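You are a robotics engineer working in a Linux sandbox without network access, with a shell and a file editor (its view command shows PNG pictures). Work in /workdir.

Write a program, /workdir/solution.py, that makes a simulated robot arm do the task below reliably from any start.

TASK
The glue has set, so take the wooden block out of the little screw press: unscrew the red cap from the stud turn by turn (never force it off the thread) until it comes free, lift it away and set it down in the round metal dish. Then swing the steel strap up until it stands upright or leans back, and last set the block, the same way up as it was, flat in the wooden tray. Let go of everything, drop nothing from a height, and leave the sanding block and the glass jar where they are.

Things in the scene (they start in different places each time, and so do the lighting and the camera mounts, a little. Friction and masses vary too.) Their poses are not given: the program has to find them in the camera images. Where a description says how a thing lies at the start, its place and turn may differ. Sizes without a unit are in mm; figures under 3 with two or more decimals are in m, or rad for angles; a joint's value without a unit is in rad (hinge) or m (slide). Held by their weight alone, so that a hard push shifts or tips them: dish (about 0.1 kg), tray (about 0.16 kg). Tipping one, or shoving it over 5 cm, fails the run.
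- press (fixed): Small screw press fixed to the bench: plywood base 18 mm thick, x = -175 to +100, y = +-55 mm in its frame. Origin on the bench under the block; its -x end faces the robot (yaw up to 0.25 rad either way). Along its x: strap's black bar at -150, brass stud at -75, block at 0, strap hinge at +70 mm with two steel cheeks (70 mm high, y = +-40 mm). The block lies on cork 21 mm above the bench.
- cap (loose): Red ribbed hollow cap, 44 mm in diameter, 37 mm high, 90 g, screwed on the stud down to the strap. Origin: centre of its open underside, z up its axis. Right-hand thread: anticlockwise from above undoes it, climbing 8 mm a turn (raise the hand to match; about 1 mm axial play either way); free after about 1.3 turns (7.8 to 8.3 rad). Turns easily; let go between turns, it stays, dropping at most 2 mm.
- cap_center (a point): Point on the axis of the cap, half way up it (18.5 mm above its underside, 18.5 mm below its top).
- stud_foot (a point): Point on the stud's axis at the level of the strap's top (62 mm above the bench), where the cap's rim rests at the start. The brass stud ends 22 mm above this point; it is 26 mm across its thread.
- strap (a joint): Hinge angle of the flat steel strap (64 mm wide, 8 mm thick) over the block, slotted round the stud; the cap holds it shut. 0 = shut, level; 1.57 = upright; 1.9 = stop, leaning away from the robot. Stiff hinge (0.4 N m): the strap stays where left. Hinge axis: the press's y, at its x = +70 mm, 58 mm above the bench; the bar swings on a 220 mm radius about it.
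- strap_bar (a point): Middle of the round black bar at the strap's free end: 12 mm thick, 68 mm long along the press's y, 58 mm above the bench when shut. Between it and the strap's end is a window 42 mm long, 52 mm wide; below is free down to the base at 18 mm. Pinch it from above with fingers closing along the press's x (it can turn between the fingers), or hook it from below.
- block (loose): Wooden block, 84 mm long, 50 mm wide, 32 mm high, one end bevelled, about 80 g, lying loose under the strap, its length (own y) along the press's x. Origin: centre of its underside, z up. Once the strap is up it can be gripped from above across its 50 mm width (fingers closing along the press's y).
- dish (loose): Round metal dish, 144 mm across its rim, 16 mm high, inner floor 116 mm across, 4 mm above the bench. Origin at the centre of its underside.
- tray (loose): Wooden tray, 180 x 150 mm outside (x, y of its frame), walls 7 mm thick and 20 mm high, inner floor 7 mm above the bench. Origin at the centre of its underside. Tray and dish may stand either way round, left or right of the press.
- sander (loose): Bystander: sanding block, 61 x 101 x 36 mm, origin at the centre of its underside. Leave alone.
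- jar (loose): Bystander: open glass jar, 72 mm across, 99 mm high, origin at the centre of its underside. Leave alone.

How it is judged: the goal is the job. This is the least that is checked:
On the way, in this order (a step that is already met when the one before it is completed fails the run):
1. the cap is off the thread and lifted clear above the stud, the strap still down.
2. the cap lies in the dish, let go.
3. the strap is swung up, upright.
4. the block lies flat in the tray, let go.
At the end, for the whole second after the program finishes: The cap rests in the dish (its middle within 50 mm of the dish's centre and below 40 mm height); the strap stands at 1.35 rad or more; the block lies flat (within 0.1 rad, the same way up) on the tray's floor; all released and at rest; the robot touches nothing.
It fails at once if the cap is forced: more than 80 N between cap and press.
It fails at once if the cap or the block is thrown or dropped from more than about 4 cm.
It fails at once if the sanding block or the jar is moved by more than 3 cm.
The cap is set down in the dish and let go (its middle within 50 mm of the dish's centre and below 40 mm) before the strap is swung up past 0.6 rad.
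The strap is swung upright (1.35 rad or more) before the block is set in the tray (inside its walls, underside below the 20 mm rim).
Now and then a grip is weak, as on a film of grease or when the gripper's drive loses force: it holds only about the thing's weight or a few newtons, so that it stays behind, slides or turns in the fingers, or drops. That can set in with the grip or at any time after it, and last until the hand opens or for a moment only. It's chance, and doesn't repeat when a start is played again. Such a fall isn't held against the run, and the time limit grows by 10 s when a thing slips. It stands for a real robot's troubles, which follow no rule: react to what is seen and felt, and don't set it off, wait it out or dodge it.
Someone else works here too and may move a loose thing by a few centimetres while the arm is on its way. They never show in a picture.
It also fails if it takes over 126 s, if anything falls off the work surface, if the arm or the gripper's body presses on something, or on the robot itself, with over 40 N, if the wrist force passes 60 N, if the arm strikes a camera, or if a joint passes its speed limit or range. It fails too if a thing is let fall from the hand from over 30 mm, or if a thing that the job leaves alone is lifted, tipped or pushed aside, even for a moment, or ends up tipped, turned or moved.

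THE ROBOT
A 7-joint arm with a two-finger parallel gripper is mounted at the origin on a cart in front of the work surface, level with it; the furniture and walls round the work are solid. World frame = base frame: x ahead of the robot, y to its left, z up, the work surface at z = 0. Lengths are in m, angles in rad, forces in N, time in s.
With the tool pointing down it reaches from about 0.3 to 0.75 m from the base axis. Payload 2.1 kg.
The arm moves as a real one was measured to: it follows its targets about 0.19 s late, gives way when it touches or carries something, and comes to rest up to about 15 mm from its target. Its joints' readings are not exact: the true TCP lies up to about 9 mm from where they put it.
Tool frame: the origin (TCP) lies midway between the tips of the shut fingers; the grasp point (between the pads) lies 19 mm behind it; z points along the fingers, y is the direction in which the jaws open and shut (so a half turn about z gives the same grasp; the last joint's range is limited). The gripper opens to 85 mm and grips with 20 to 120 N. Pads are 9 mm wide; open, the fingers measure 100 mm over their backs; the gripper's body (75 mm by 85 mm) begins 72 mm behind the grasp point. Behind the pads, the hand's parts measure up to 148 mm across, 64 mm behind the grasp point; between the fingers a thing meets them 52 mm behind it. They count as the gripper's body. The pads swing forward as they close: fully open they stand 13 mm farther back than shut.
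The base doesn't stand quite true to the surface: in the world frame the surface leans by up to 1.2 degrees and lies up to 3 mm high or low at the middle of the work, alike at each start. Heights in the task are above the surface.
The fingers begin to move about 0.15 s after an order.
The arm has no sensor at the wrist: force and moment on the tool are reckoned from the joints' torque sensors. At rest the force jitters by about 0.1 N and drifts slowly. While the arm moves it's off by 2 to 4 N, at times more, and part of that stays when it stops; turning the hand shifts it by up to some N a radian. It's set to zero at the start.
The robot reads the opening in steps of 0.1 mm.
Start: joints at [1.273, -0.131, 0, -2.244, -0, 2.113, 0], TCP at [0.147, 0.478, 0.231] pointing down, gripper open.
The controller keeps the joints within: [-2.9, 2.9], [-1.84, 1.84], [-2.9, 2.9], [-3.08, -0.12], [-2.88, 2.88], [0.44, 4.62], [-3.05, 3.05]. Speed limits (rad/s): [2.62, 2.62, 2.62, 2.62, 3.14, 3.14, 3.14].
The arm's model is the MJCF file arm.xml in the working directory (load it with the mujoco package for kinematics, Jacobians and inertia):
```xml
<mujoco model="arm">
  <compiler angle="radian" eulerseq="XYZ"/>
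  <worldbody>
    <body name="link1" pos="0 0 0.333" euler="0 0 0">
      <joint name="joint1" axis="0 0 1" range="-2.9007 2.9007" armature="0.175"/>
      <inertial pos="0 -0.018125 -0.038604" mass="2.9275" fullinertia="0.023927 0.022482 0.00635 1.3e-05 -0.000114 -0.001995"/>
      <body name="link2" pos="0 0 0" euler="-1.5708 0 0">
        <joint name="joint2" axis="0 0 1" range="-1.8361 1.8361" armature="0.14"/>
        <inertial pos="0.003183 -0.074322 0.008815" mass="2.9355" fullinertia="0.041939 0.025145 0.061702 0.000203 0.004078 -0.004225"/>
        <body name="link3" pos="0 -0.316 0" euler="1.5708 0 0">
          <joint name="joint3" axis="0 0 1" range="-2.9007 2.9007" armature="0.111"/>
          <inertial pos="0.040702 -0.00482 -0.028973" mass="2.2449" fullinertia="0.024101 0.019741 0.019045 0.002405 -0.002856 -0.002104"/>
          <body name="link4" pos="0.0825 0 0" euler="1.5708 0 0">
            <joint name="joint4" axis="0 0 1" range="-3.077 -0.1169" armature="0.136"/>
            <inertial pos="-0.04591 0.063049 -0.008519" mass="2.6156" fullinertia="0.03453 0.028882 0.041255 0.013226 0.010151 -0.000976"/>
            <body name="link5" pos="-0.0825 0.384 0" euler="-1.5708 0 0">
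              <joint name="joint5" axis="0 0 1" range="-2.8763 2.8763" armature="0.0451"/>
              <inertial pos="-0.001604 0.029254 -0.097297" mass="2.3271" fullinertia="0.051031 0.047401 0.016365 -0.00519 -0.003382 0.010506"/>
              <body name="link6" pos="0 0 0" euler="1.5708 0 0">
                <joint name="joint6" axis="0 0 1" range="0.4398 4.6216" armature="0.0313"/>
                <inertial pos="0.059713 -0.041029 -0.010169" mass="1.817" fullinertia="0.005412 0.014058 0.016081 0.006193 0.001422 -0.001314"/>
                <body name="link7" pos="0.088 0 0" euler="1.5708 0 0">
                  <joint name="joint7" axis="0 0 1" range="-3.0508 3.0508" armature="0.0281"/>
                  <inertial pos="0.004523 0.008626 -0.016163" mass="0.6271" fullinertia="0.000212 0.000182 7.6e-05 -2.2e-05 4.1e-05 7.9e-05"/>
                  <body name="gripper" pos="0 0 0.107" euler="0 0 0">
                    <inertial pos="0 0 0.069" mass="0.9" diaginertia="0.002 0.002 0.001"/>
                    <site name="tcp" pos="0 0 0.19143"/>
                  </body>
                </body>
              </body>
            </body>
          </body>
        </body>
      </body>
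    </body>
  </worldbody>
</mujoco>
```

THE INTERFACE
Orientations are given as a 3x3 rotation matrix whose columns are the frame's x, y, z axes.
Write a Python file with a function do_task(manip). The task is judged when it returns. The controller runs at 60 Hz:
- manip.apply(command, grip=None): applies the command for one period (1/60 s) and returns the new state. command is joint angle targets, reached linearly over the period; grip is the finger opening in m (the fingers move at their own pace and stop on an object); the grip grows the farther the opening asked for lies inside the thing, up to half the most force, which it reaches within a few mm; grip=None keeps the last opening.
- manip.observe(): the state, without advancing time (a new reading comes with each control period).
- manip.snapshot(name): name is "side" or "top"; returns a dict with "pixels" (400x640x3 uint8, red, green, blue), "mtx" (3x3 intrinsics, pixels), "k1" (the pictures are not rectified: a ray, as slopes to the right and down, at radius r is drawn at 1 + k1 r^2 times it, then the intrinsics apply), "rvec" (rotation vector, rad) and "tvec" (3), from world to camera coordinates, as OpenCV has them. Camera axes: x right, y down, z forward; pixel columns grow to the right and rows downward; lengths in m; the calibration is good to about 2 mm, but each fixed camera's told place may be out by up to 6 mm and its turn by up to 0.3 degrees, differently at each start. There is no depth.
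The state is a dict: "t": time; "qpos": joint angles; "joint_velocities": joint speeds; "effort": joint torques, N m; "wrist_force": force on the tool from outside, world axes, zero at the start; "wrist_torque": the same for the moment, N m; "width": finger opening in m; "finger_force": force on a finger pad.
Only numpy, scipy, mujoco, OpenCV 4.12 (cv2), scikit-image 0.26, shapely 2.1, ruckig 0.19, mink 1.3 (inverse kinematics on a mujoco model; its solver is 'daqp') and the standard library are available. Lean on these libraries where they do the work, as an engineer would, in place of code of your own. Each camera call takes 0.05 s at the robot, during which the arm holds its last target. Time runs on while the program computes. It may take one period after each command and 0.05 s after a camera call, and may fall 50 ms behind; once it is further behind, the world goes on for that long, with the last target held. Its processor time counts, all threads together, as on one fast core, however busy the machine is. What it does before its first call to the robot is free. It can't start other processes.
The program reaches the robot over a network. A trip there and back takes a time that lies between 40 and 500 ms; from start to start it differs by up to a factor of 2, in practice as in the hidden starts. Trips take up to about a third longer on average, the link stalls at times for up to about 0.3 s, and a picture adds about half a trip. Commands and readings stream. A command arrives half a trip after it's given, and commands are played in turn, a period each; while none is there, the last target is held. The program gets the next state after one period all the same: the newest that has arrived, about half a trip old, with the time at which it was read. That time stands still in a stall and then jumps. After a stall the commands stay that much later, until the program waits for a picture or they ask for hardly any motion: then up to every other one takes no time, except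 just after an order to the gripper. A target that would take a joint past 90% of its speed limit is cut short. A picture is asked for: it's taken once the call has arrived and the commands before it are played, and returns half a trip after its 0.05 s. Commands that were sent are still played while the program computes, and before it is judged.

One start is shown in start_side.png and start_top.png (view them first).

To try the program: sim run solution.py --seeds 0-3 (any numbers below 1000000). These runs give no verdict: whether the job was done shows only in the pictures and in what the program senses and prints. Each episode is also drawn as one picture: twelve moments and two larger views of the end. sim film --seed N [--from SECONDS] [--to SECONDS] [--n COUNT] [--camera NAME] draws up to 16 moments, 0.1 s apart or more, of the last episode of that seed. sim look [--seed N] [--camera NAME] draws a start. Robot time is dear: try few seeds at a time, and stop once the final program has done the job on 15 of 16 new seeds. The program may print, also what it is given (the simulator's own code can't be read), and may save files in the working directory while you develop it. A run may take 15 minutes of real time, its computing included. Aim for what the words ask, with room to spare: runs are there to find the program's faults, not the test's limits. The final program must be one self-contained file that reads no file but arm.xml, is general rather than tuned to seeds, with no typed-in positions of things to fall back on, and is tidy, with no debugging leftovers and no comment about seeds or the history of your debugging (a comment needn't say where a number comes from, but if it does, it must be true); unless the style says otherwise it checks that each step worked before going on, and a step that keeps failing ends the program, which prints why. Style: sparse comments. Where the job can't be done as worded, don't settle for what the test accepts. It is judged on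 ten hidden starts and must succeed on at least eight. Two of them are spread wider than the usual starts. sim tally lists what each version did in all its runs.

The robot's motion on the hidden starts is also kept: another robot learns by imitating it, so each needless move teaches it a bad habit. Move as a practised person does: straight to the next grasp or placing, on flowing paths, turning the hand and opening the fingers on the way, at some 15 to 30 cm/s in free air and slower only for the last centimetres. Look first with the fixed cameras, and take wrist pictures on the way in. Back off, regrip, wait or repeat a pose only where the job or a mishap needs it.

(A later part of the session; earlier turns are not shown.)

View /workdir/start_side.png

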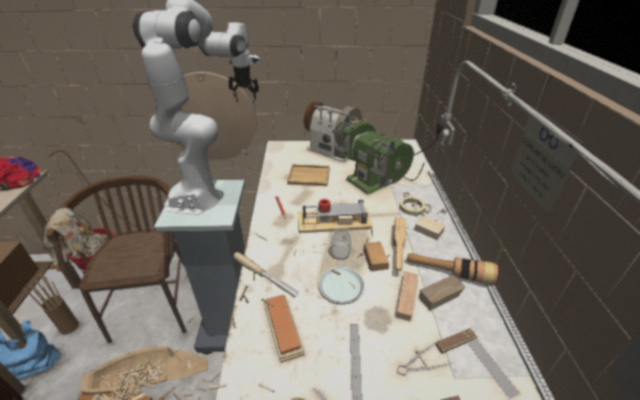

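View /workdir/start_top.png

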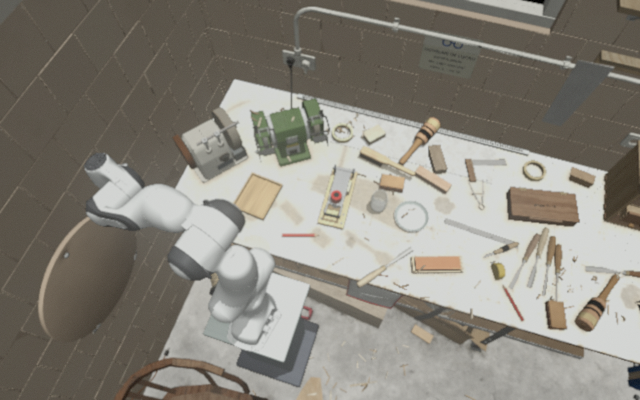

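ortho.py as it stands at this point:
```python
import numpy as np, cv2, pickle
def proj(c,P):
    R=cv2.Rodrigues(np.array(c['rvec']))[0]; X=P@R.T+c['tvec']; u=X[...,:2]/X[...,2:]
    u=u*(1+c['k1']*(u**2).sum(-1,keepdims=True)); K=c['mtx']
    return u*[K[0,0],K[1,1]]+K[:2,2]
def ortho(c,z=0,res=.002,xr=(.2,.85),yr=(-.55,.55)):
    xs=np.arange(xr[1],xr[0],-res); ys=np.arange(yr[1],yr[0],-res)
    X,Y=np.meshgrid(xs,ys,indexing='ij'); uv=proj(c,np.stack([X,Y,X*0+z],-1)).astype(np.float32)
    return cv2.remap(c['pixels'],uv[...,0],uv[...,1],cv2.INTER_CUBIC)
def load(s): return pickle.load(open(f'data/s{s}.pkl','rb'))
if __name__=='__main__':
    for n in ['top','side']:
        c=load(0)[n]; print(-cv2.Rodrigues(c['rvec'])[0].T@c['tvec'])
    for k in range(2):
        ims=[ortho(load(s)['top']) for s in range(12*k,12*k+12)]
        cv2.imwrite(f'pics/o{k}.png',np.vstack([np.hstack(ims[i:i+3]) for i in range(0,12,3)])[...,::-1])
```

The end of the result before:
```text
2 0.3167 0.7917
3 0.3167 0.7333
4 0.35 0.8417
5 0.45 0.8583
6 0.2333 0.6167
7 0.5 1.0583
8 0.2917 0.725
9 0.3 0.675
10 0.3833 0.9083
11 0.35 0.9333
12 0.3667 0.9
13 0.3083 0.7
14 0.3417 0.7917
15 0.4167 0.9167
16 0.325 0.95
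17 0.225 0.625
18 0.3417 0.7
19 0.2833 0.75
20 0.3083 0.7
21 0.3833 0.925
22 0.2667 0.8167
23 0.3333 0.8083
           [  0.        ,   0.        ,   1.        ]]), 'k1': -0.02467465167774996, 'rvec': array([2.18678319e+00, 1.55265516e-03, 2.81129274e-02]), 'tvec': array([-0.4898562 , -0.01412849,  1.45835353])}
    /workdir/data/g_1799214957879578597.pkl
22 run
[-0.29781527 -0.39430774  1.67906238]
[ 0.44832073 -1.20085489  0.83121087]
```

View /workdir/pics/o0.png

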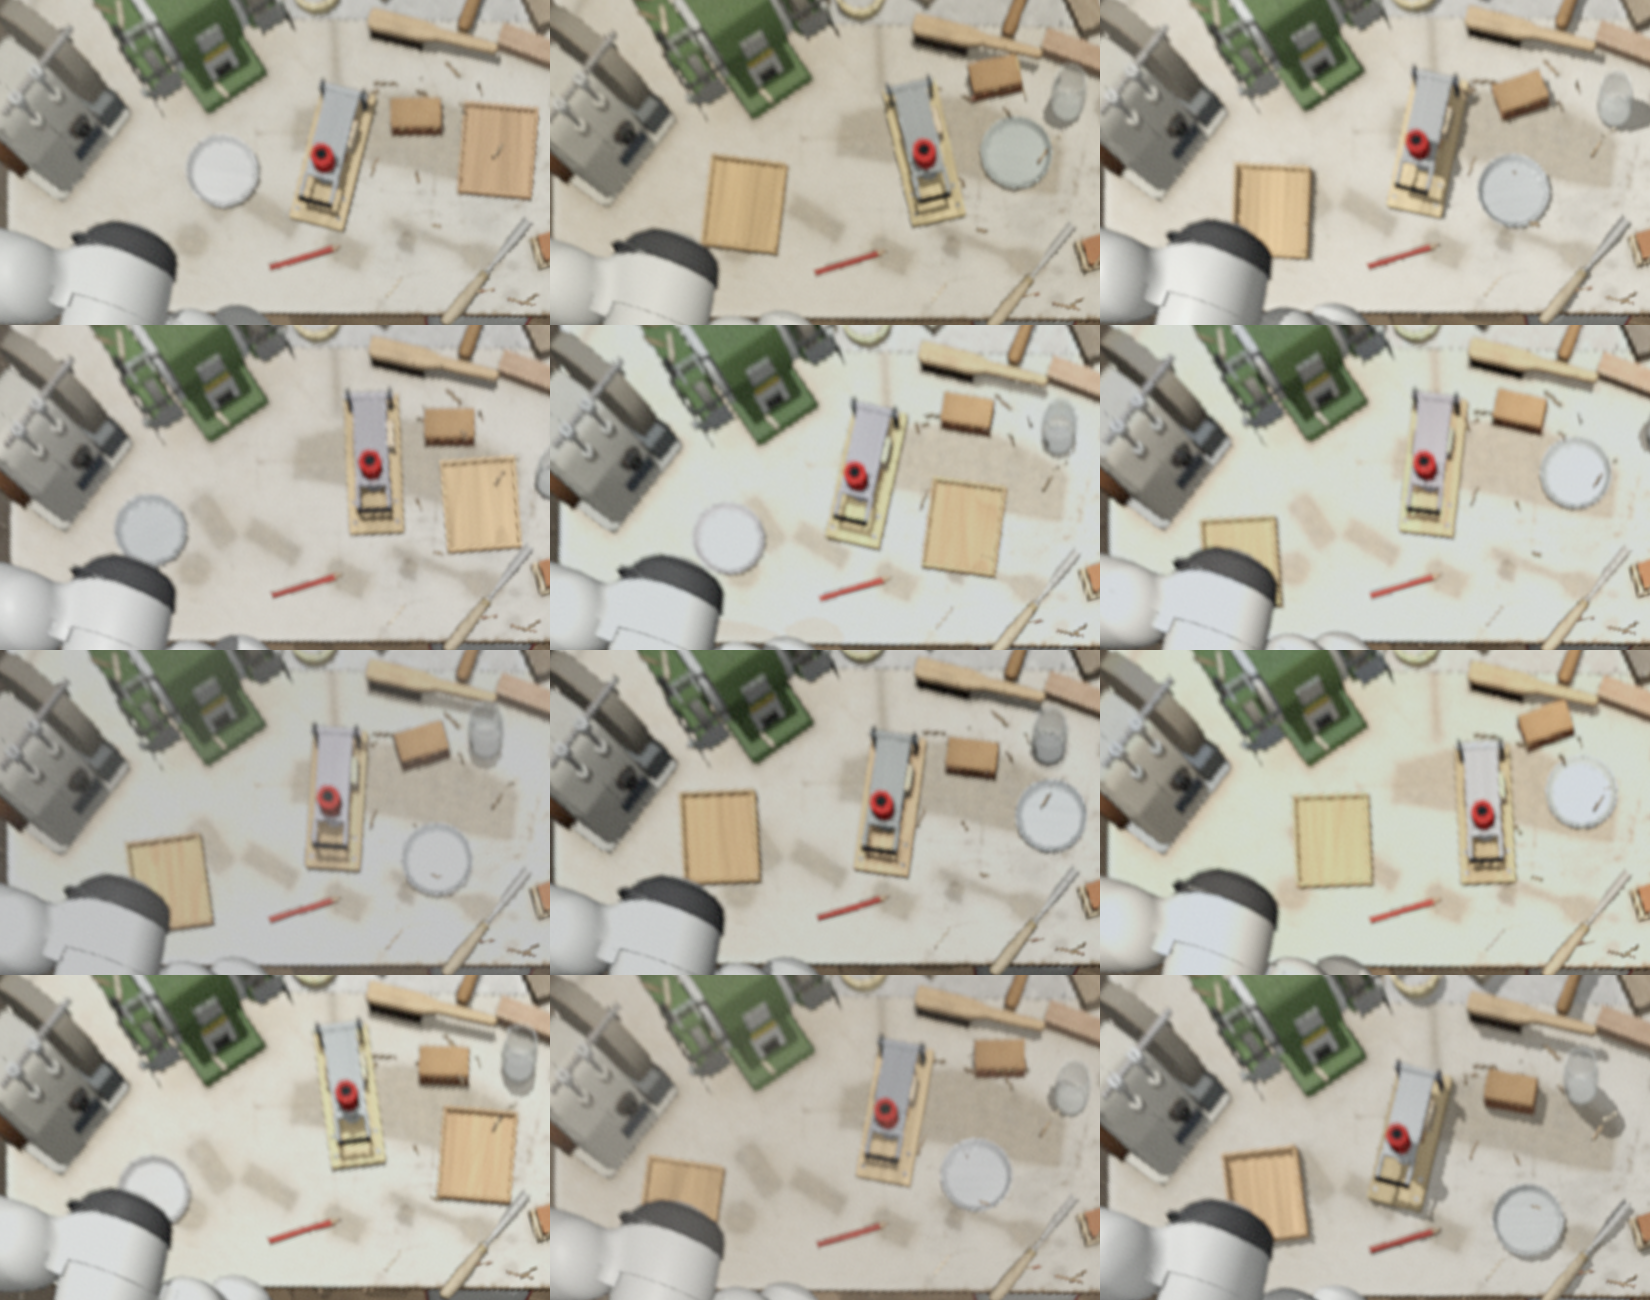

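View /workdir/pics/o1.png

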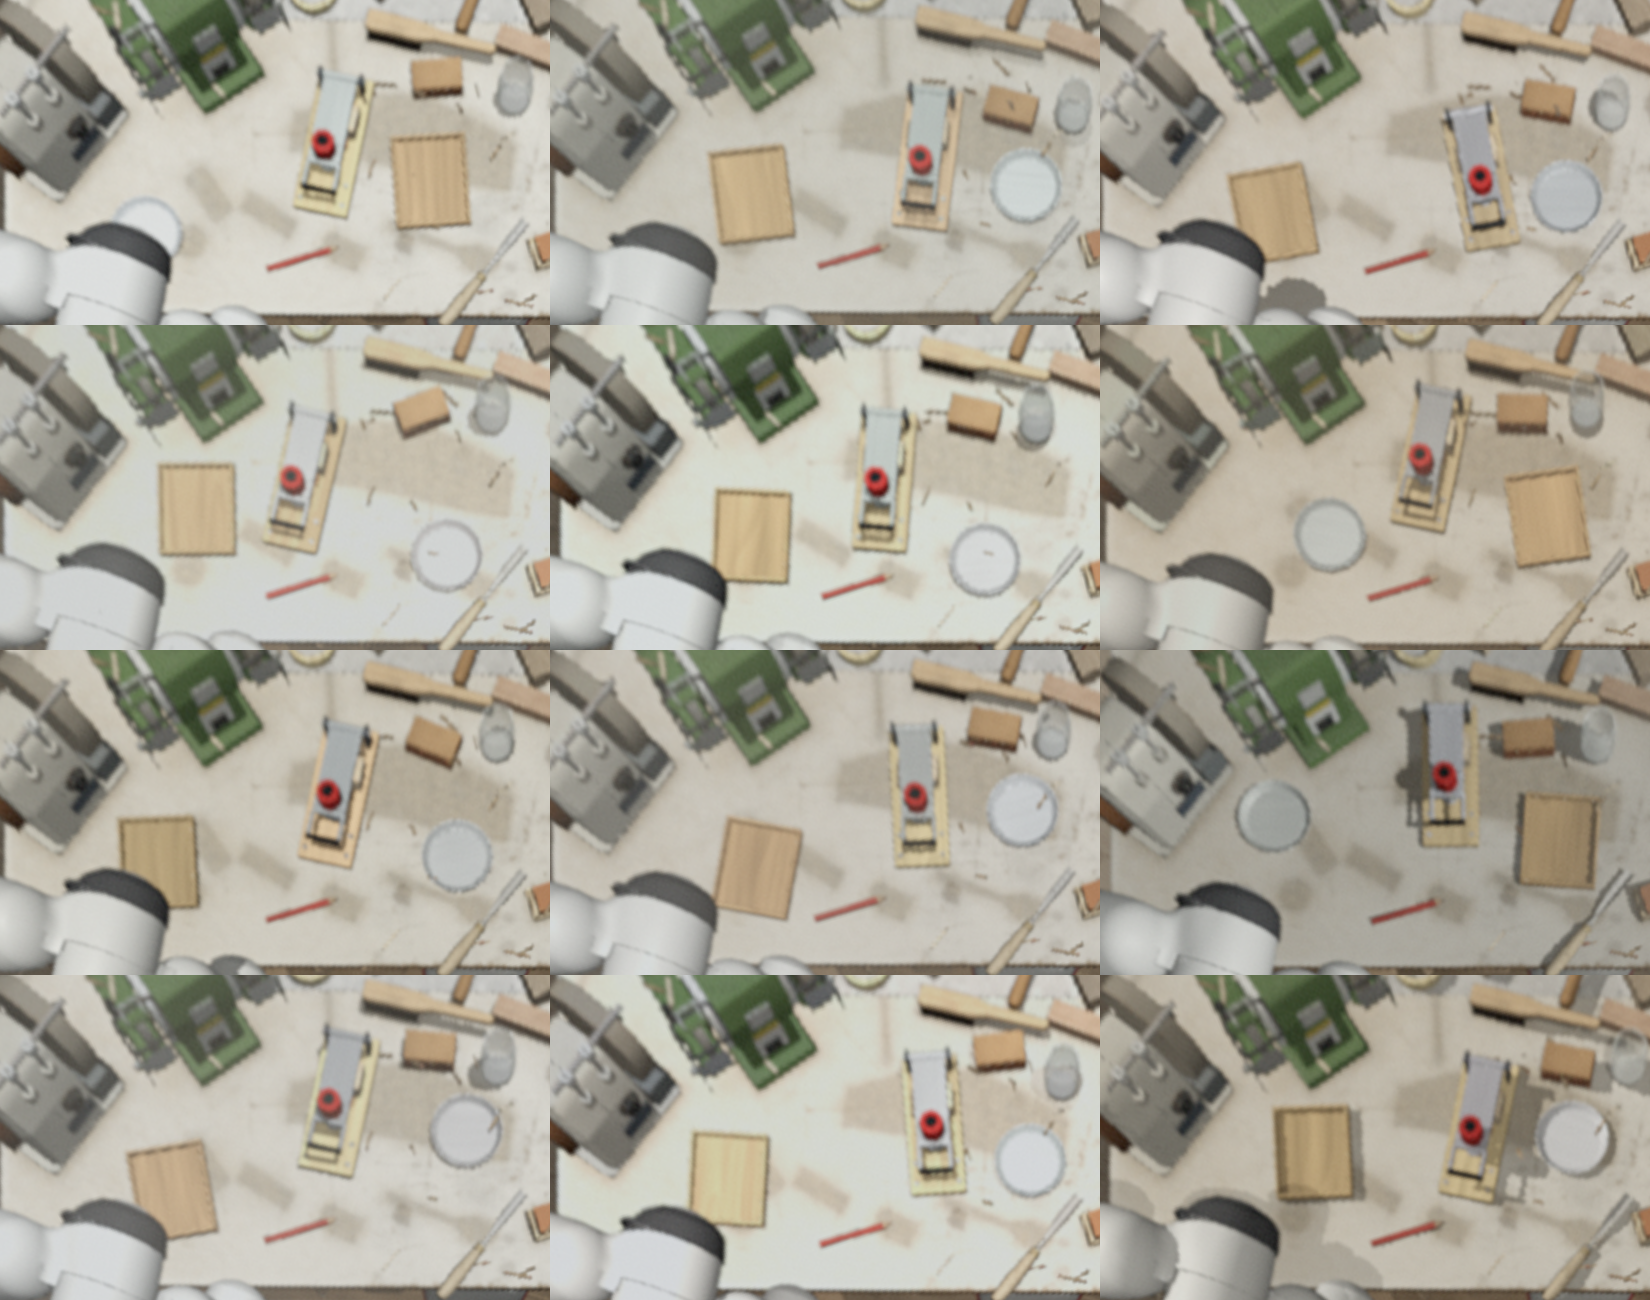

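```bash
cd /workdir; python3 - <<'E'
from ortho import *
ims=[ortho(load(s)['side'],yr=(-.65,.45)) for s in [0,1,3,5,6,8,9,11,12,15,20,23]]
cv2.imwrite(f'pics/o0.png',np.vstack([np.hstack(ims[i:i+3]) for i in range(0,12,3)])[...,::-1])
rows=[]
for s in [0,7,20]:
    r=[]
    for n in ['top','side']:
        c=load(s)[n]; u=proj(c,np.array([.55,-.12,.04])).astype(int)
        r.append(cv2.resize(c['pixels'][u[1]-42:u[1]+42,u[0]-65:u[0]+65],None,fx=6,fy=6,interpolation=cv2.INTER_CUBIC))
    rows.append(np.hstack(r))
cv2.imwrite('pics/o1.png',np.vstack(rows)[...,::-1])
E
```

View /workdir/pics/o0.png

View /workdir/pics/o1.png

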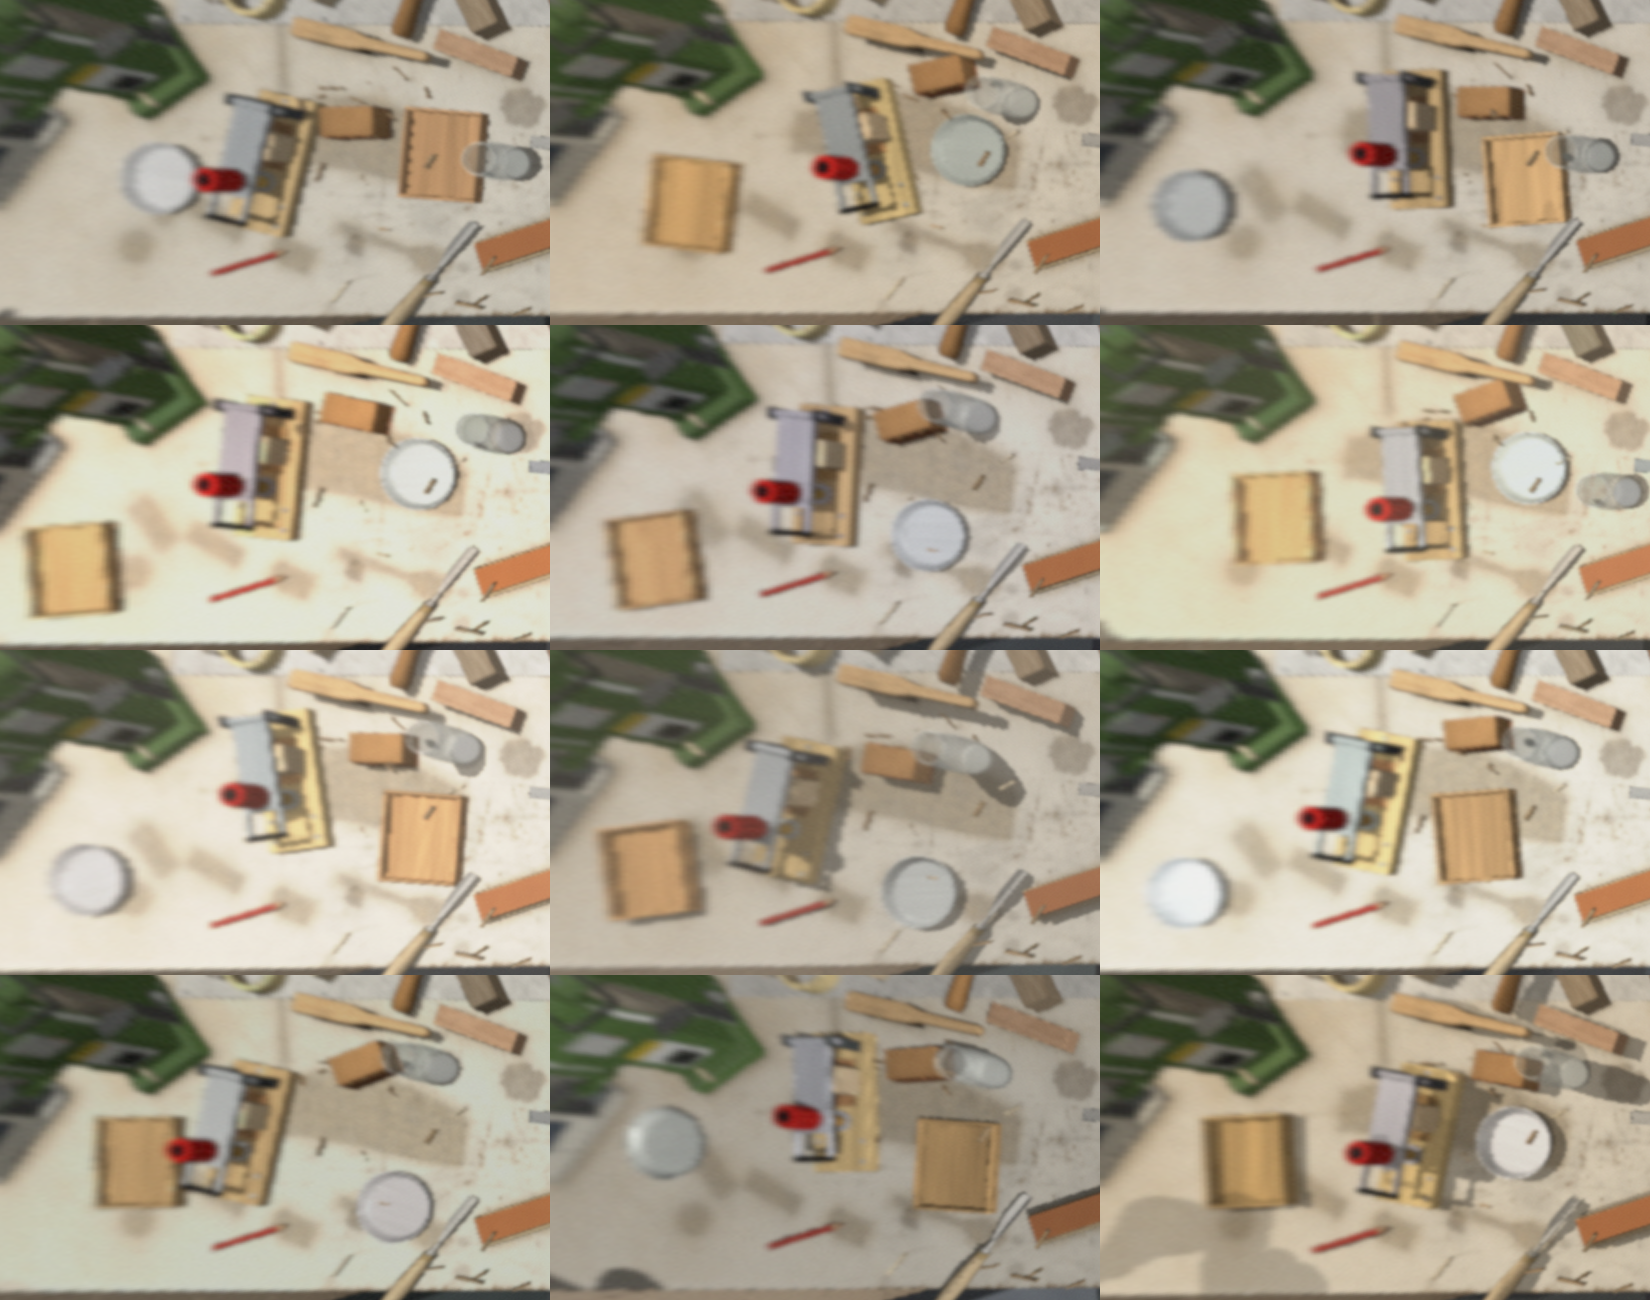

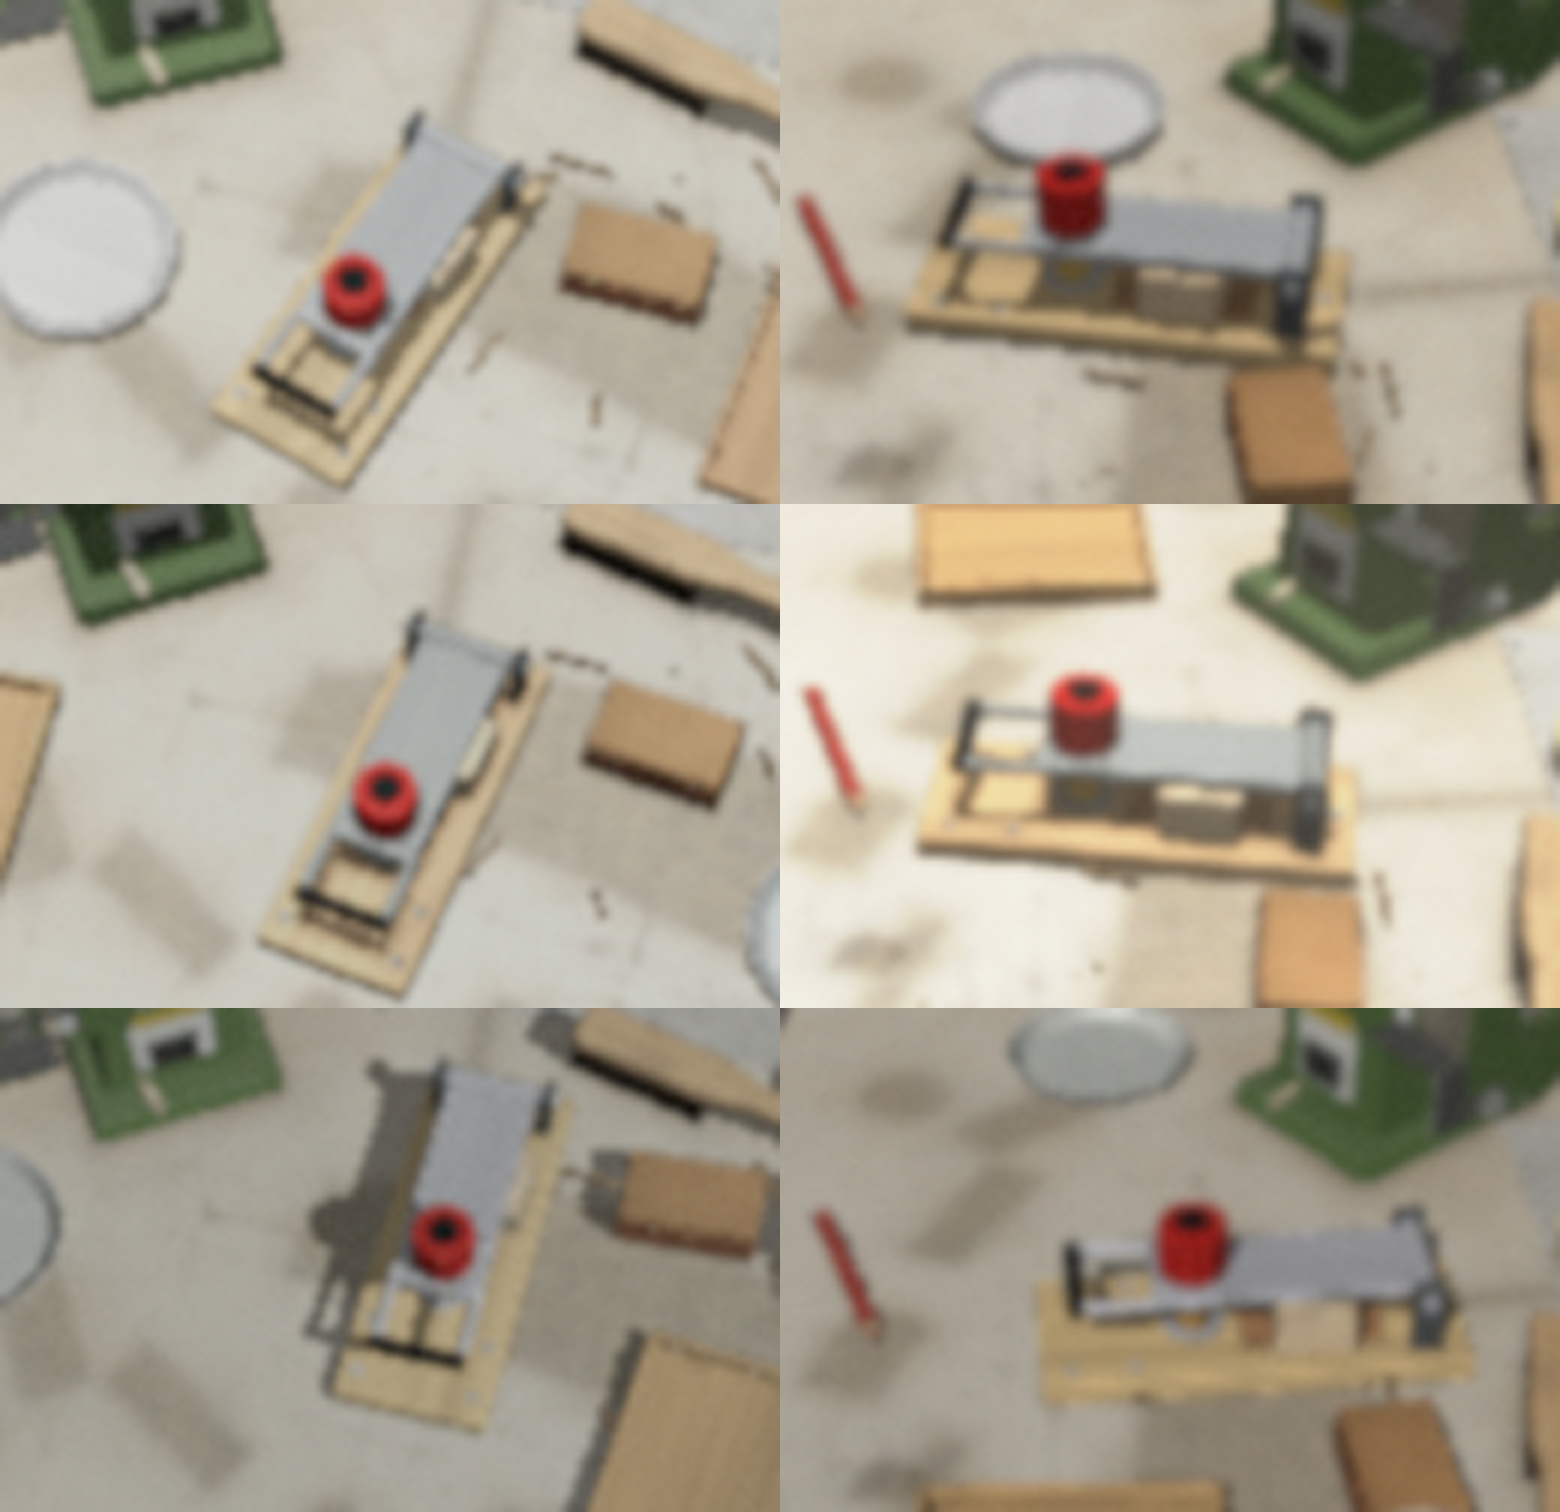

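```bash
cd /workdir; cat > camerr.py <<'E'
from ortho import *
np.set_printoptions(precision=1,suppress=True,linewidth=150)
# shift of flat bench marks between starts and between cameras
def patch(c,p,h): 
    g=ortho(c,0,.001,(p[0]-h,p[0]+h-1e-6),(p[1]-h,p[1]+h-1e-6)).astype(np.float32).mean(-1); return np.log(g)
def sh(a,b):
    r=cv2.matchTemplate(a,b,cv2.TM_CCOEFF_NORMED); _,m,_,l=cv2.minMaxLoc(r); return -(l[1]-(r.shape[0]-1)/2),-(l[0]-(r.shape[1]-1)/2),m
D=[load(s) for s in range(24)]
for p in [(.335,-.07),(.36,-.28),(.64,-.59),(.75,-.11),(.41,.0),(.36,.17)]:
    print(p)
    for n in ['top','side']:
        r=np.array([sh(patch(d[n],p,.07),patch(D[13][n],p,.045)) for d in D]); r=r[r[:,2]>.8]; print(n,len(r),r[:,:2].std(0),np.ptp(r[:,:2],axis=0))
    r=np.array([sh(patch(d['side'],p,.07),patch(d['top'],p,.045)) for d in D]); r=r[r[:,2]>.75]; print('side-top',len(r),r[:,:2].mean(0),r[:,:2].std(0))
rows=[]
for n in ['top','side']:
  rows.append(np.hstack([ortho(D[s][n],.06,.001,(.34,.74),(-.28,0.)) for s in [0,1,6,11,20,23]]))
cv2.imwrite('pics/o0.png',np.vstack(rows)[...,::-1])
E
python3 camerr.py
```

View /workdir/pics/o0.png

```text
(0.335, -0.07)
top 24 [5.1 4.8] [22. 16.]
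side 24 [4.  8.1] [16. 37.]
side-top 24 [-4.8  5.6] [6.9 7.9]
(0.36, -0.28)
top 15 [4.6 5.4] [16. 20.]
side 10 [6.6 4.2] [24. 15.]
side-top 22 [-2.2  0.2] [6.2 7. ]
(0.64, -0.59)
top 21 [5.8 4.9] [23. 16.]
side 21 [3.3 4. ] [13. 16.]
side-top 23 [ 0.8 -4.8] [6.8 6.1]
(0.75, -0.11)
top 19 [11.3  5.2] [40. 18.]
side 21 [3.1 6. ] [13. 21.]
side-top 14 [-19.1   1. ] [9.8 7.7]
(0.41, 0.0)
top 18 [5.9 6.7] [24. 30.]
side 11 [5.3 6.7] [16. 19.]
side-top 13 [-4.5  1.6] [7.5 8.9]
(0.36, 0.17)
top 3 [10.8  3.1] [25.  7.]
side 2 [7.5 3. ] [15.  6.]
side-top 6 [0.8 5. ] [12.9  4.3]
```

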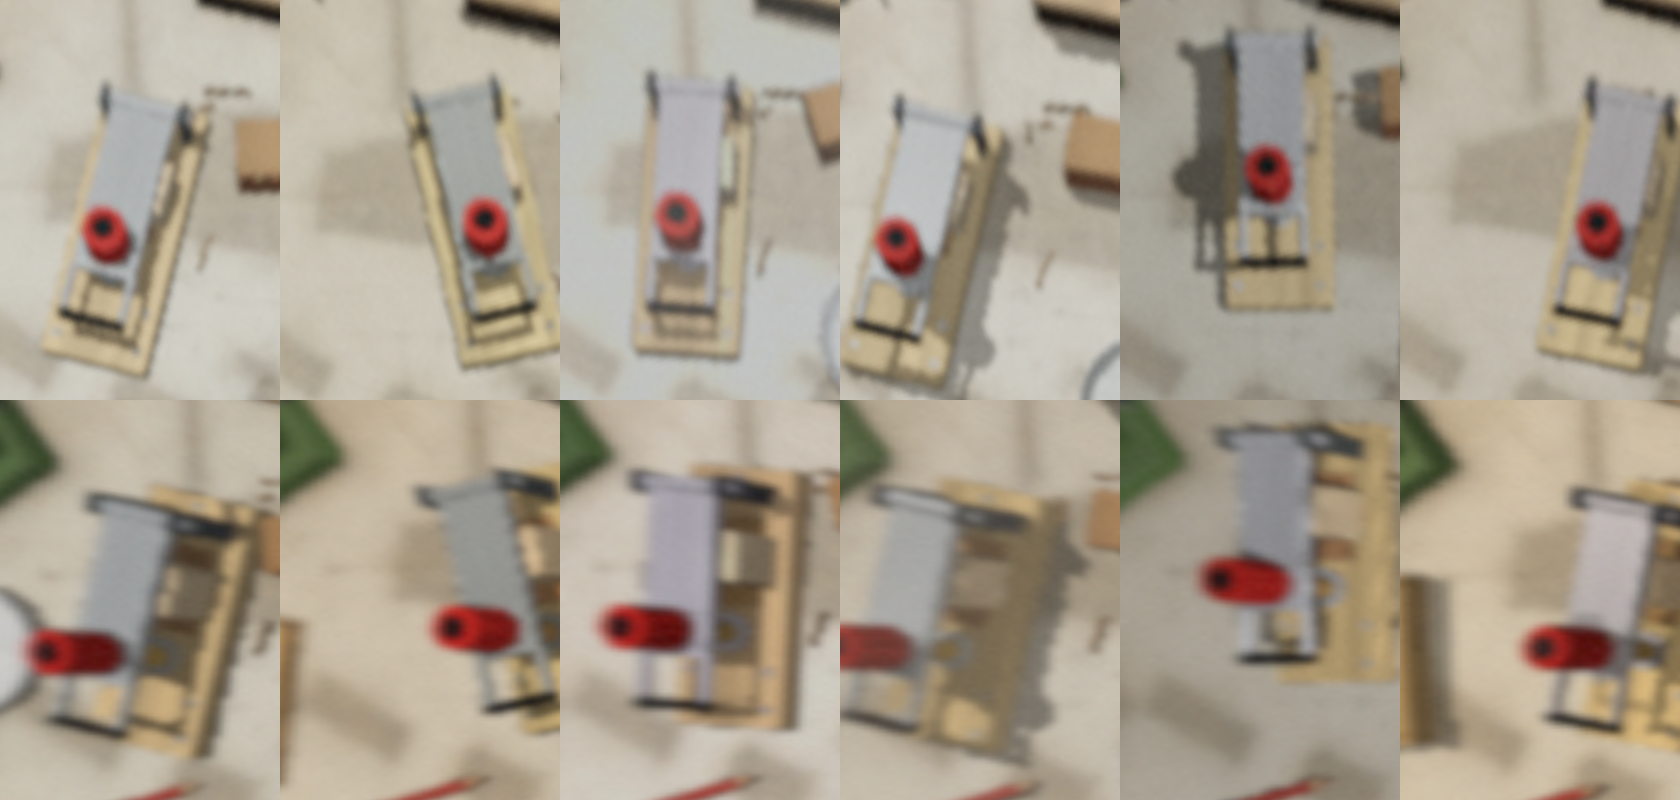

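```bash
cd /workdir; cat > vis.py <<'E'
import cv2
import numpy as np

CAP_R, CAP_H, CAP_SEAT = 0.022, 0.037, 0.062
STUD_X, BAR_X, HINGE_X, HINGE_Z = -0.075, -0.150, 0.070, 0.058
BLOCK_W, BLOCK_L, BLOCK_H, CORK_Z = 0.050, 0.084, 0.032, 0.021
WORK_CENTRE, WORK_HALF = np.array([0.52, 0.0]), np.array([0.27, 0.62])


class Failure(Exception):
    pass


def rot2(a):
    return np.array([[np.cos(a), -np.sin(a)], [np.sin(a), np.cos(a)]])


def ring(r, z):
    a = np.linspace(0, 2 * np.pi, 32, endpoint=False)
    return np.c_[r * np.cos(a), r * np.sin(a), np.full(32, z)]


def box(x0, x1, y0, y1, z0, z1):
    return np.array([(x, y, z) for x in (x0, x1) for y in (y0, y1) for z in (z0, z1)])


def bench(xy):
    return 0.0


class View:
    """One calibrated picture."""

    def __init__(self, shot):
        self.rgb = np.asarray(shot["pixels"], np.float32)
        self.K, self.k1 = np.asarray(shot["mtx"]), shot["k1"]
        self.R = cv2.Rodrigues(np.asarray(shot["rvec"], float))[0]
        self.eye = -self.R.T @ np.ravel(shot["tvec"])

    def project(self, points):
        c = (points - self.eye) @ self.R.T
        u = c[..., :2] / c[..., 2:]
        u = u * (1 + self.k1 * (u * u).sum(-1, keepdims=True))
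        return u * self.K.diagonal()[:2] + self.K[:2, 2]

    def plan(self, centre, cells, z, res):
        """Feature maps of the picture redrawn on the plane z above the bench; rows run along x."""
        axes = [c + res * np.arange(-n, n + 1) for c, n in zip(centre, cells)]
        xy = np.stack(np.meshgrid(*axes, indexing="ij"), -1)
        uv = self.project(np.dstack([xy, 0 * xy[..., 0] + bench(xy) + z])).astype(np.float32)
        rgb = cv2.remap(self.rgb, uv, None, cv2.INTER_CUBIC, borderMode=cv2.BORDER_REPLICATE)
        r, g, b = cv2.split(cv2.log(np.maximum(rgb, 0) + 12))
        light, warm = (r + g + b) / 3, (r + g) / 2 - b
        cos2 = sin2 = power = 0
        for channel in (light, 2.5 * warm):
            channel = cv2.GaussianBlur(channel, None, 0.002 / res)
            gx, gy = (cv2.Sobel(channel, -1, *d, scale=0.001 / (8 * res)) for d in ((0, 1), (1, 0)))
            cos2, sin2, power = cos2 + gx * gx - gy * gy, sin2 + 2 * gx * gy, power + gx * gx + gy * gy
        power += 0.012 ** 2
        around = cv2.blur(light, (int(0.04 / res) | 1,) * 2)
        return {"cos2": cos2 / power, "sin2": sin2 / power,
                "red": np.clip((r - np.maximum(g, b) - np.abs(g - b) - 0.1) / 0.35, 0, 1),
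                "dark": np.clip(around - light, 0, 1),
                "warm": np.clip((warm - np.median(warm)) / 0.25, -1, 1)}


class Shape:
    """Convex parts of a thing, each with the cues that it shows: {feature or "edge": weight}."""

    def __init__(self, z, *parts):
        self.z, self.parts = z, parts

    def outlines(self, view, xy, yaw):
        eye = view.eye - [*xy, bench(xy)]
        for points, cues in self.parts:
            flat = points[:, :2] @ rot2(yaw).T
            flat = eye[:2] + (flat - eye[:2]) * ((eye[2] - self.z) / (eye[2] - points[:, 2:]))
            yield cv2.convexHull(flat.astype(np.float32))[:, 0], cues

    def template(self, view, xy, yaw, n, res):
        layers = {}
        for outline, cues in self.outlines(view, xy, yaw):
            fine = np.zeros((3 * (2 * n + 1),) * 2, np.uint8)
            corners = (outline[:, ::-1] / res + n) * 3 + 1
            cv2.fillConvexPoly(fine, np.round(corners * 16).astype(np.int32), 255, shift=4)
            mask = cv2.resize(fine, (2 * n + 1,) * 2, interpolation=cv2.INTER_AREA).astype(np.float32) / 255
            for cue, weight in cues.items():
                if cue == "edge":
                    gx, gy = np.gradient(cv2.GaussianBlur(mask, None, 0.7))
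                    weight /= (gx * gx + gy * gy).sum()
                    new = {"cos2": gx * gx - gy * gy, "sin2": 2 * gx * gy}
                else:
                    halo = cv2.dilate(mask, np.ones((2 * round(0.008 / res) + 1,) * 2, np.uint8)) - mask
                    new = {cue: mask / mask.sum() - halo / halo.sum()}
                for name, layer in new.items():
                    layers[name] = layers.get(name, 0) + weight * layer
        return layers

    def scores(self, view, centre, span, yaws, res):
        """How well the shape fits, for each yaw and each grid place within span of centre."""
        n = int((max(np.abs(o).max() for a in yaws for o, _ in self.outlines(view, centre, a)) + 0.012) / res)
        maps = view.plan(centre, np.round(np.ones(2) * span / res).astype(int) + n, self.z, res)
        return np.array([sum(cv2.matchTemplate(maps[name], layer, cv2.TM_CCORR)
                             for name, layer in self.template(view, centre, a, n, res).items()) for a in yaws])

    def match(self, views, centre, span, yaws=(0.0,), res=0.002):
        """The best (place, yaw, score) in the given views."""
        score = np.mean([self.scores(v, centre, span, yaws, res) for v in views], 0)
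        k, *cell = np.unravel_index(score.argmax(), score.shape)
        return centre + res * (np.array(cell) - np.array(score.shape[1:]) // 2), yaws[k], float(score.max())


CAP_BODY = np.r_[ring(CAP_R, 0), ring(CAP_R, CAP_H)]
def cap_shape(z):
    return Shape(z + CAP_H / 2, (CAP_BODY + [0, 0, z], {"red": 1.0}))
PRESS = Shape(CAP_SEAT,
              (CAP_BODY + [STUD_X, 0, CAP_SEAT], {"red": 0.3}),
              (box(BAR_X - 0.005, BAR_X + 0.005, -0.034, 0.034, 0.054, 0.062), {"dark": 0.3}),
              (box(0.058, 0.082, 0.035, 0.041, 0.05, 0.07), {"dark": 0.15}),
              (box(0.058, 0.082, -0.041, -0.035, 0.02, 0.07), {"dark": 0.15}),
              (box(-0.102, 0.076, -0.032, 0.032, 0.058, 0.062), {"warm": -0.2, "edge": 0.2}),
              (box(-0.175, 0.1, -0.055, 0.055, 0, 0.018), {"warm": 0.2, "edge": 0.3}))
DISH = Shape(0.012, (np.r_[ring(0.06, 0), ring(0.072, 0.015)], {"edge": 0.8, "warm": -0.5}))
TRAY = Shape(0.012, (box(-0.09, 0.09, -0.075, 0.075, 0, 0.02), {"edge": 0.5, "warm": 0.5}))
E
cat > tv.py <<'E'
from vis import *
from ortho import load
import time
cv2.setNumThreads(1)
np.set_printoptions(precision=3,suppress=True,linewidth=200)
f=lambda r:'(%.3f %.3f %.3f|%.2f)'%(*r[0],r[1],r[2])
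dd=[]
for s in range(24):
    d=load(s); V=[View(d['top']),View(d['side'])]; t=time.process_time()
    c=cap_shape(CAP_SEAT).match(V,WORK_CENTRE,WORK_HALF,res=.006)
    ys=np.arange(-.4,.41,.05)
    p=PRESS.match(V[:1],c[0]+[.073,0],.04,ys,.004)
    P=[PRESS.match([v],p[0],.025,p[1]+np.arange(-.04,.041,.01),.002) for v in V]
    C=[cap_shape(CAP_SEAT).match([v],c[0],.025,res=.001) for v in V]
    t1=time.process_time()
    di=DISH.match(V,WORK_CENTRE,WORK_HALF,res=.005); D=[DISH.match([v],di[0],.025) for v in V]
    tr=TRAY.match(V,WORK_CENTRE,WORK_HALF,np.arange(-1.5,1.6,.2),res=.006); T=[TRAY.match([v],tr[0],.025,tr[1]+np.arange(-.15,.16,.05),.003) for v in V]
    print(s,'%.2f %.2f'%(t1-t,time.process_time()-t1),*map(f,C+P),'\n    D',*map(f,[di]+D),'T',*map(f,[tr]+T))
    dd.append([*(C[1][0]-C[0][0]),P[1][1]-P[0][1]])
print(np.mean(dd,0),np.std(dd,0))
E
OMP_NUM_THREADS=1 python3 tv.py
```

```text
0 0.26 0.07 (0.495 -0.109 0.000|0.81) (0.486 -0.104 0.000|0.87) (0.567 -0.126 -0.240|0.88) (0.559 -0.124 -0.250|0.81) 
    D (0.500 0.105 0.000|0.47) (0.504 0.101 0.000|0.60) (0.494 0.115 0.000|0.65) T (0.544 -0.444 -0.100|0.72) (0.544 -0.444 -0.100|0.80) (0.538 -0.444 -0.100|0.88)
1 0.25 0.07 (0.503 -0.208 0.000|0.83) (0.510 -0.222 0.000|0.88) (0.575 -0.192 0.220|0.88) (0.583 -0.204 0.230|0.84) 
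    D (0.545 -0.390 0.000|0.55) (0.537 -0.382 0.000|0.74) (0.549 -0.398 0.000|0.86) T (0.442 0.156 -0.100|0.73) (0.436 0.159 -0.150|0.85) (0.445 0.150 -0.100|0.84)
2 0.25 0.07 (0.520 -0.101 0.000|0.79) (0.513 -0.095 0.000|0.86) (0.593 -0.116 -0.200|0.87) (0.587 -0.110 -0.200|0.82) 
    D (0.465 -0.275 0.000|0.71) (0.465 -0.277 0.000|0.75) (0.461 -0.275 0.000|0.87) T (0.418 0.204 -0.100|0.60) (0.424 0.201 -0.050|0.68) (0.415 0.216 -0.050|0.84)
3 0.25 0.07 (0.531 -0.200 0.000|0.78) (0.533 -0.201 0.000|0.85) (0.603 -0.198 0.040|0.87) (0.607 -0.198 0.050|0.85) 
    D (0.435 0.245 0.000|0.58) (0.435 0.243 0.000|0.62) (0.439 0.241 0.000|0.69) T (0.490 -0.414 0.100|0.69) (0.487 -0.411 0.100|0.77) (0.490 -0.411 0.100|0.89)
4 0.25 0.07 (0.508 -0.078 0.000|0.75) (0.512 -0.075 0.000|0.78) (0.579 -0.094 -0.210|0.91) (0.585 -0.092 -0.210|0.79) 
    D (0.420 0.190 0.000|0.55) (0.418 0.188 0.000|0.57) (0.418 0.200 0.000|0.68) T (0.448 -0.276 -0.100|0.67) (0.442 -0.279 -0.150|0.79) (0.448 -0.282 -0.150|0.89)
5 0.25 0.07 (0.528 -0.114 0.000|0.78) (0.525 -0.105 0.000|0.84) (0.601 -0.122 -0.110|0.90) (0.601 -0.114 -0.100|0.88) 
    D (0.550 -0.400 0.000|0.73) (0.546 -0.400 0.000|0.75) (0.552 -0.398 0.000|0.88) T (0.364 0.264 0.100|0.44) (0.370 0.264 0.050|0.39) (0.361 0.285 0.100|0.88)
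6 0.25 0.07 (0.509 -0.123 0.000|0.66) (0.510 -0.114 0.000|0.84) (0.583 -0.128 -0.060|0.79) (0.585 -0.122 -0.070|0.83) 
    D (0.430 -0.325 0.000|0.59) (0.426 -0.325 0.000|0.56) (0.430 -0.319 0.000|0.78) T (0.382 0.210 0.100|0.59) (0.379 0.207 0.150|0.58) (0.382 0.222 0.150|0.85)
7 0.25 0.07 (0.500 -0.127 0.000|0.80) (0.490 -0.125 0.000|0.75) (0.573 -0.138 -0.130|0.91) (0.565 -0.138 -0.130|0.76) 
    D (0.510 -0.455 0.000|0.66) (0.510 -0.451 0.000|0.72) (0.508 -0.455 0.000|0.80) T (0.466 0.204 0.100|0.66) (0.472 0.207 0.050|0.85) (0.460 0.213 0.050|0.86)
8 0.24 0.07 (0.482 -0.223 0.000|0.78) (0.482 -0.230 0.000|0.71) (0.555 -0.220 0.050|0.87) (0.557 -0.226 0.050|0.73) 
    D (0.560 -0.415 0.000|0.70) (0.560 -0.413 0.000|0.67) (0.562 -0.419 0.000|0.91) T (0.466 0.078 0.100|0.67) (0.463 0.081 0.050|0.75) (0.466 0.078 0.050|0.80)
9 0.25 0.07 (0.566 -0.156 0.000|0.76) (0.551 -0.150 0.000|0.65) (0.637 -0.146 0.140|0.84) (0.625 -0.142 0.150|0.74) 
    D (0.395 0.245 0.000|0.38) (0.409 0.239 0.000|0.44) (0.393 0.247 0.000|0.56) T (0.478 -0.402 -0.100|0.68) (0.484 -0.405 -0.100|0.81) (0.475 -0.405 -0.100|0.93)
10 0.25 0.08 (0.532 -0.136 0.000|0.75) (0.529 -0.126 0.000|0.53) (0.605 -0.148 -0.170|0.85) (0.603 -0.140 -0.170|0.66) 
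    D (0.445 -0.300 0.000|0.63) (0.445 -0.302 0.000|0.71) (0.445 -0.296 0.000|0.74) T (0.376 0.288 -0.100|0.39) (0.385 0.285 -0.150|0.40) (0.376 0.309 -0.150|0.79)
11 0.25 0.07 (0.483 -0.064 0.000|0.77) (0.492 -0.053 0.000|0.74) (0.555 -0.080 -0.230|0.87) (0.565 -0.072 -0.230|0.70) 
    D (0.355 -0.305 0.000|0.47) (0.355 -0.305 0.000|0.65) (0.367 -0.303 0.000|0.67) T (0.406 0.216 0.100|0.58) (0.403 0.213 0.150|0.62) (0.409 0.231 0.150|0.80)
12 0.25 0.07 (0.520 -0.112 0.000|0.72) (0.509 -0.110 0.000|0.76) (0.593 -0.126 -0.200|0.88) (0.583 -0.128 -0.200|0.84) 
    D (0.665 -0.445 0.000|0.40) (0.663 -0.443 0.000|0.42) (0.663 -0.455 0.000|0.43) T (0.478 -0.312 0.100|0.69) (0.484 -0.312 0.050|0.78) (0.478 -0.315 0.100|0.93)
13 0.25 0.07 (0.491 -0.202 0.000|0.68) (0.480 -0.198 0.000|0.85) (0.565 -0.210 -0.120|0.81) (0.555 -0.210 -0.120|0.84) 
    D (0.470 -0.405 0.000|0.60) (0.476 -0.401 0.000|0.61) (0.466 -0.403 0.000|0.78) T (0.448 0.144 0.100|0.65) (0.457 0.144 0.100|0.82) (0.442 0.153 0.150|0.85)
14 0.25 0.07 (0.452 -0.220 0.000|0.85) (0.451 -0.236 0.000|0.87) (0.523 -0.206 0.180|0.92) (0.525 -0.220 0.200|0.83) 
    D (0.450 -0.385 0.000|0.65) (0.452 -0.381 0.000|0.80) (0.454 -0.399 0.000|0.89) T (0.418 0.192 0.300|0.63) (0.418 0.201 0.200|0.73) (0.415 0.192 0.200|0.83)
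15 0.25 0.07 (0.499 -0.053 0.000|0.58) (0.497 -0.056 0.000|0.80) (0.571 -0.070 -0.220|0.74) (0.571 -0.074 -0.230|0.79) 
    D (0.390 -0.350 0.000|0.45) (0.382 -0.342 0.000|0.52) (0.388 -0.352 0.000|0.71) T (0.478 0.156 0.100|0.61) (0.478 0.153 -0.000|0.80) (0.475 0.156 -0.000|0.78)
16 0.25 0.07 (0.497 -0.117 0.000|0.77) (0.499 -0.114 0.000|0.80) (0.571 -0.122 -0.070|0.88) (0.575 -0.122 -0.070|0.82) 
    D (0.380 -0.325 0.000|0.55) (0.372 -0.319 0.000|0.64) (0.382 -0.323 0.000|0.75) T (0.424 0.144 -0.100|0.73) (0.424 0.144 -0.050|0.84) (0.427 0.150 -0.050|0.86)
17 0.25 0.07 (0.541 -0.107 0.000|0.70) (0.541 -0.114 0.000|0.87) (0.613 -0.122 -0.200|0.81) (0.615 -0.130 -0.200|0.84) 
    D (0.425 0.085 0.000|0.69) (0.425 0.087 0.000|0.72) (0.425 0.083 0.000|0.79) T (0.466 -0.348 0.100|0.64) (0.463 -0.345 0.150|0.77) (0.466 -0.357 0.150|0.93)
18 0.26 0.07 (0.520 -0.121 0.000|0.77) (0.516 -0.114 0.000|0.84) (0.591 -0.136 -0.200|0.92) (0.589 -0.132 -0.210|0.86) 
    D (0.435 -0.365 0.000|0.71) (0.433 -0.365 0.000|0.71) (0.433 -0.367 0.000|0.87) T (0.418 0.234 0.100|0.56) (0.421 0.231 0.050|0.61) (0.415 0.246 0.050|0.84)
19 0.26 0.07 (0.515 -0.192 0.000|0.74) (0.512 -0.202 0.000|0.83) (0.587 -0.188 0.050|0.85) (0.587 -0.198 0.050|0.87) 
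    D (0.525 -0.400 0.000|0.66) (0.523 -0.394 0.000|0.77) (0.525 -0.408 0.000|0.92) T (0.406 0.132 -0.100|0.68) (0.409 0.132 -0.200|0.77) (0.406 0.129 -0.200|0.85)
20 0.25 0.07 (0.555 -0.152 0.000|0.84) (0.556 -0.155 0.000|0.87) (0.629 -0.150 0.020|0.91) (0.631 -0.154 0.010|0.78) 
    D (0.510 0.200 0.000|0.55) (0.510 0.196 0.000|0.66) (0.514 0.200 0.000|0.58) T (0.466 -0.372 -0.100|0.70) (0.463 -0.369 -0.100|0.77) (0.469 -0.375 -0.050|0.93)
21 0.27 0.08 (0.553 -0.123 0.000|0.62) (0.535 -0.137 0.000|0.83) (0.625 -0.138 -0.200|0.78) (0.609 -0.152 -0.200|0.85) 
    D (0.520 -0.395 0.000|0.53) (0.536 -0.383 0.000|0.65) (0.520 -0.399 0.000|0.82) T (0.400 0.192 0.300|0.51) (0.412 0.201 0.200|0.65) (0.394 0.192 0.200|0.82)
22 0.26 0.07 (0.511 -0.222 0.000|0.80) (0.506 -0.214 0.000|0.63) (0.583 -0.216 0.080|0.84) (0.579 -0.210 0.080|0.71) 
    D (0.475 -0.410 0.000|0.70) (0.475 -0.410 0.000|0.71) (0.475 -0.408 0.000|0.83) T (0.436 0.192 -0.100|0.58) (0.439 0.189 -0.050|0.71) (0.430 0.210 -0.050|0.78)
23 0.26 0.07 (0.499 -0.202 0.000|0.83) (0.491 -0.197 0.000|0.85) (0.573 -0.216 -0.200|0.96) (0.565 -0.210 -0.190|0.88) 
    D (0.515 -0.390 0.000|0.73) (0.519 -0.394 0.000|0.78) (0.515 -0.390 0.000|0.85) T (0.484 0.120 0.100|0.65) (0.490 0.120 0.050|0.86) (0.478 0.132 0.050|0.86)
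[-0.004  0.001  0.001] [0.007 0.008 0.008]
```

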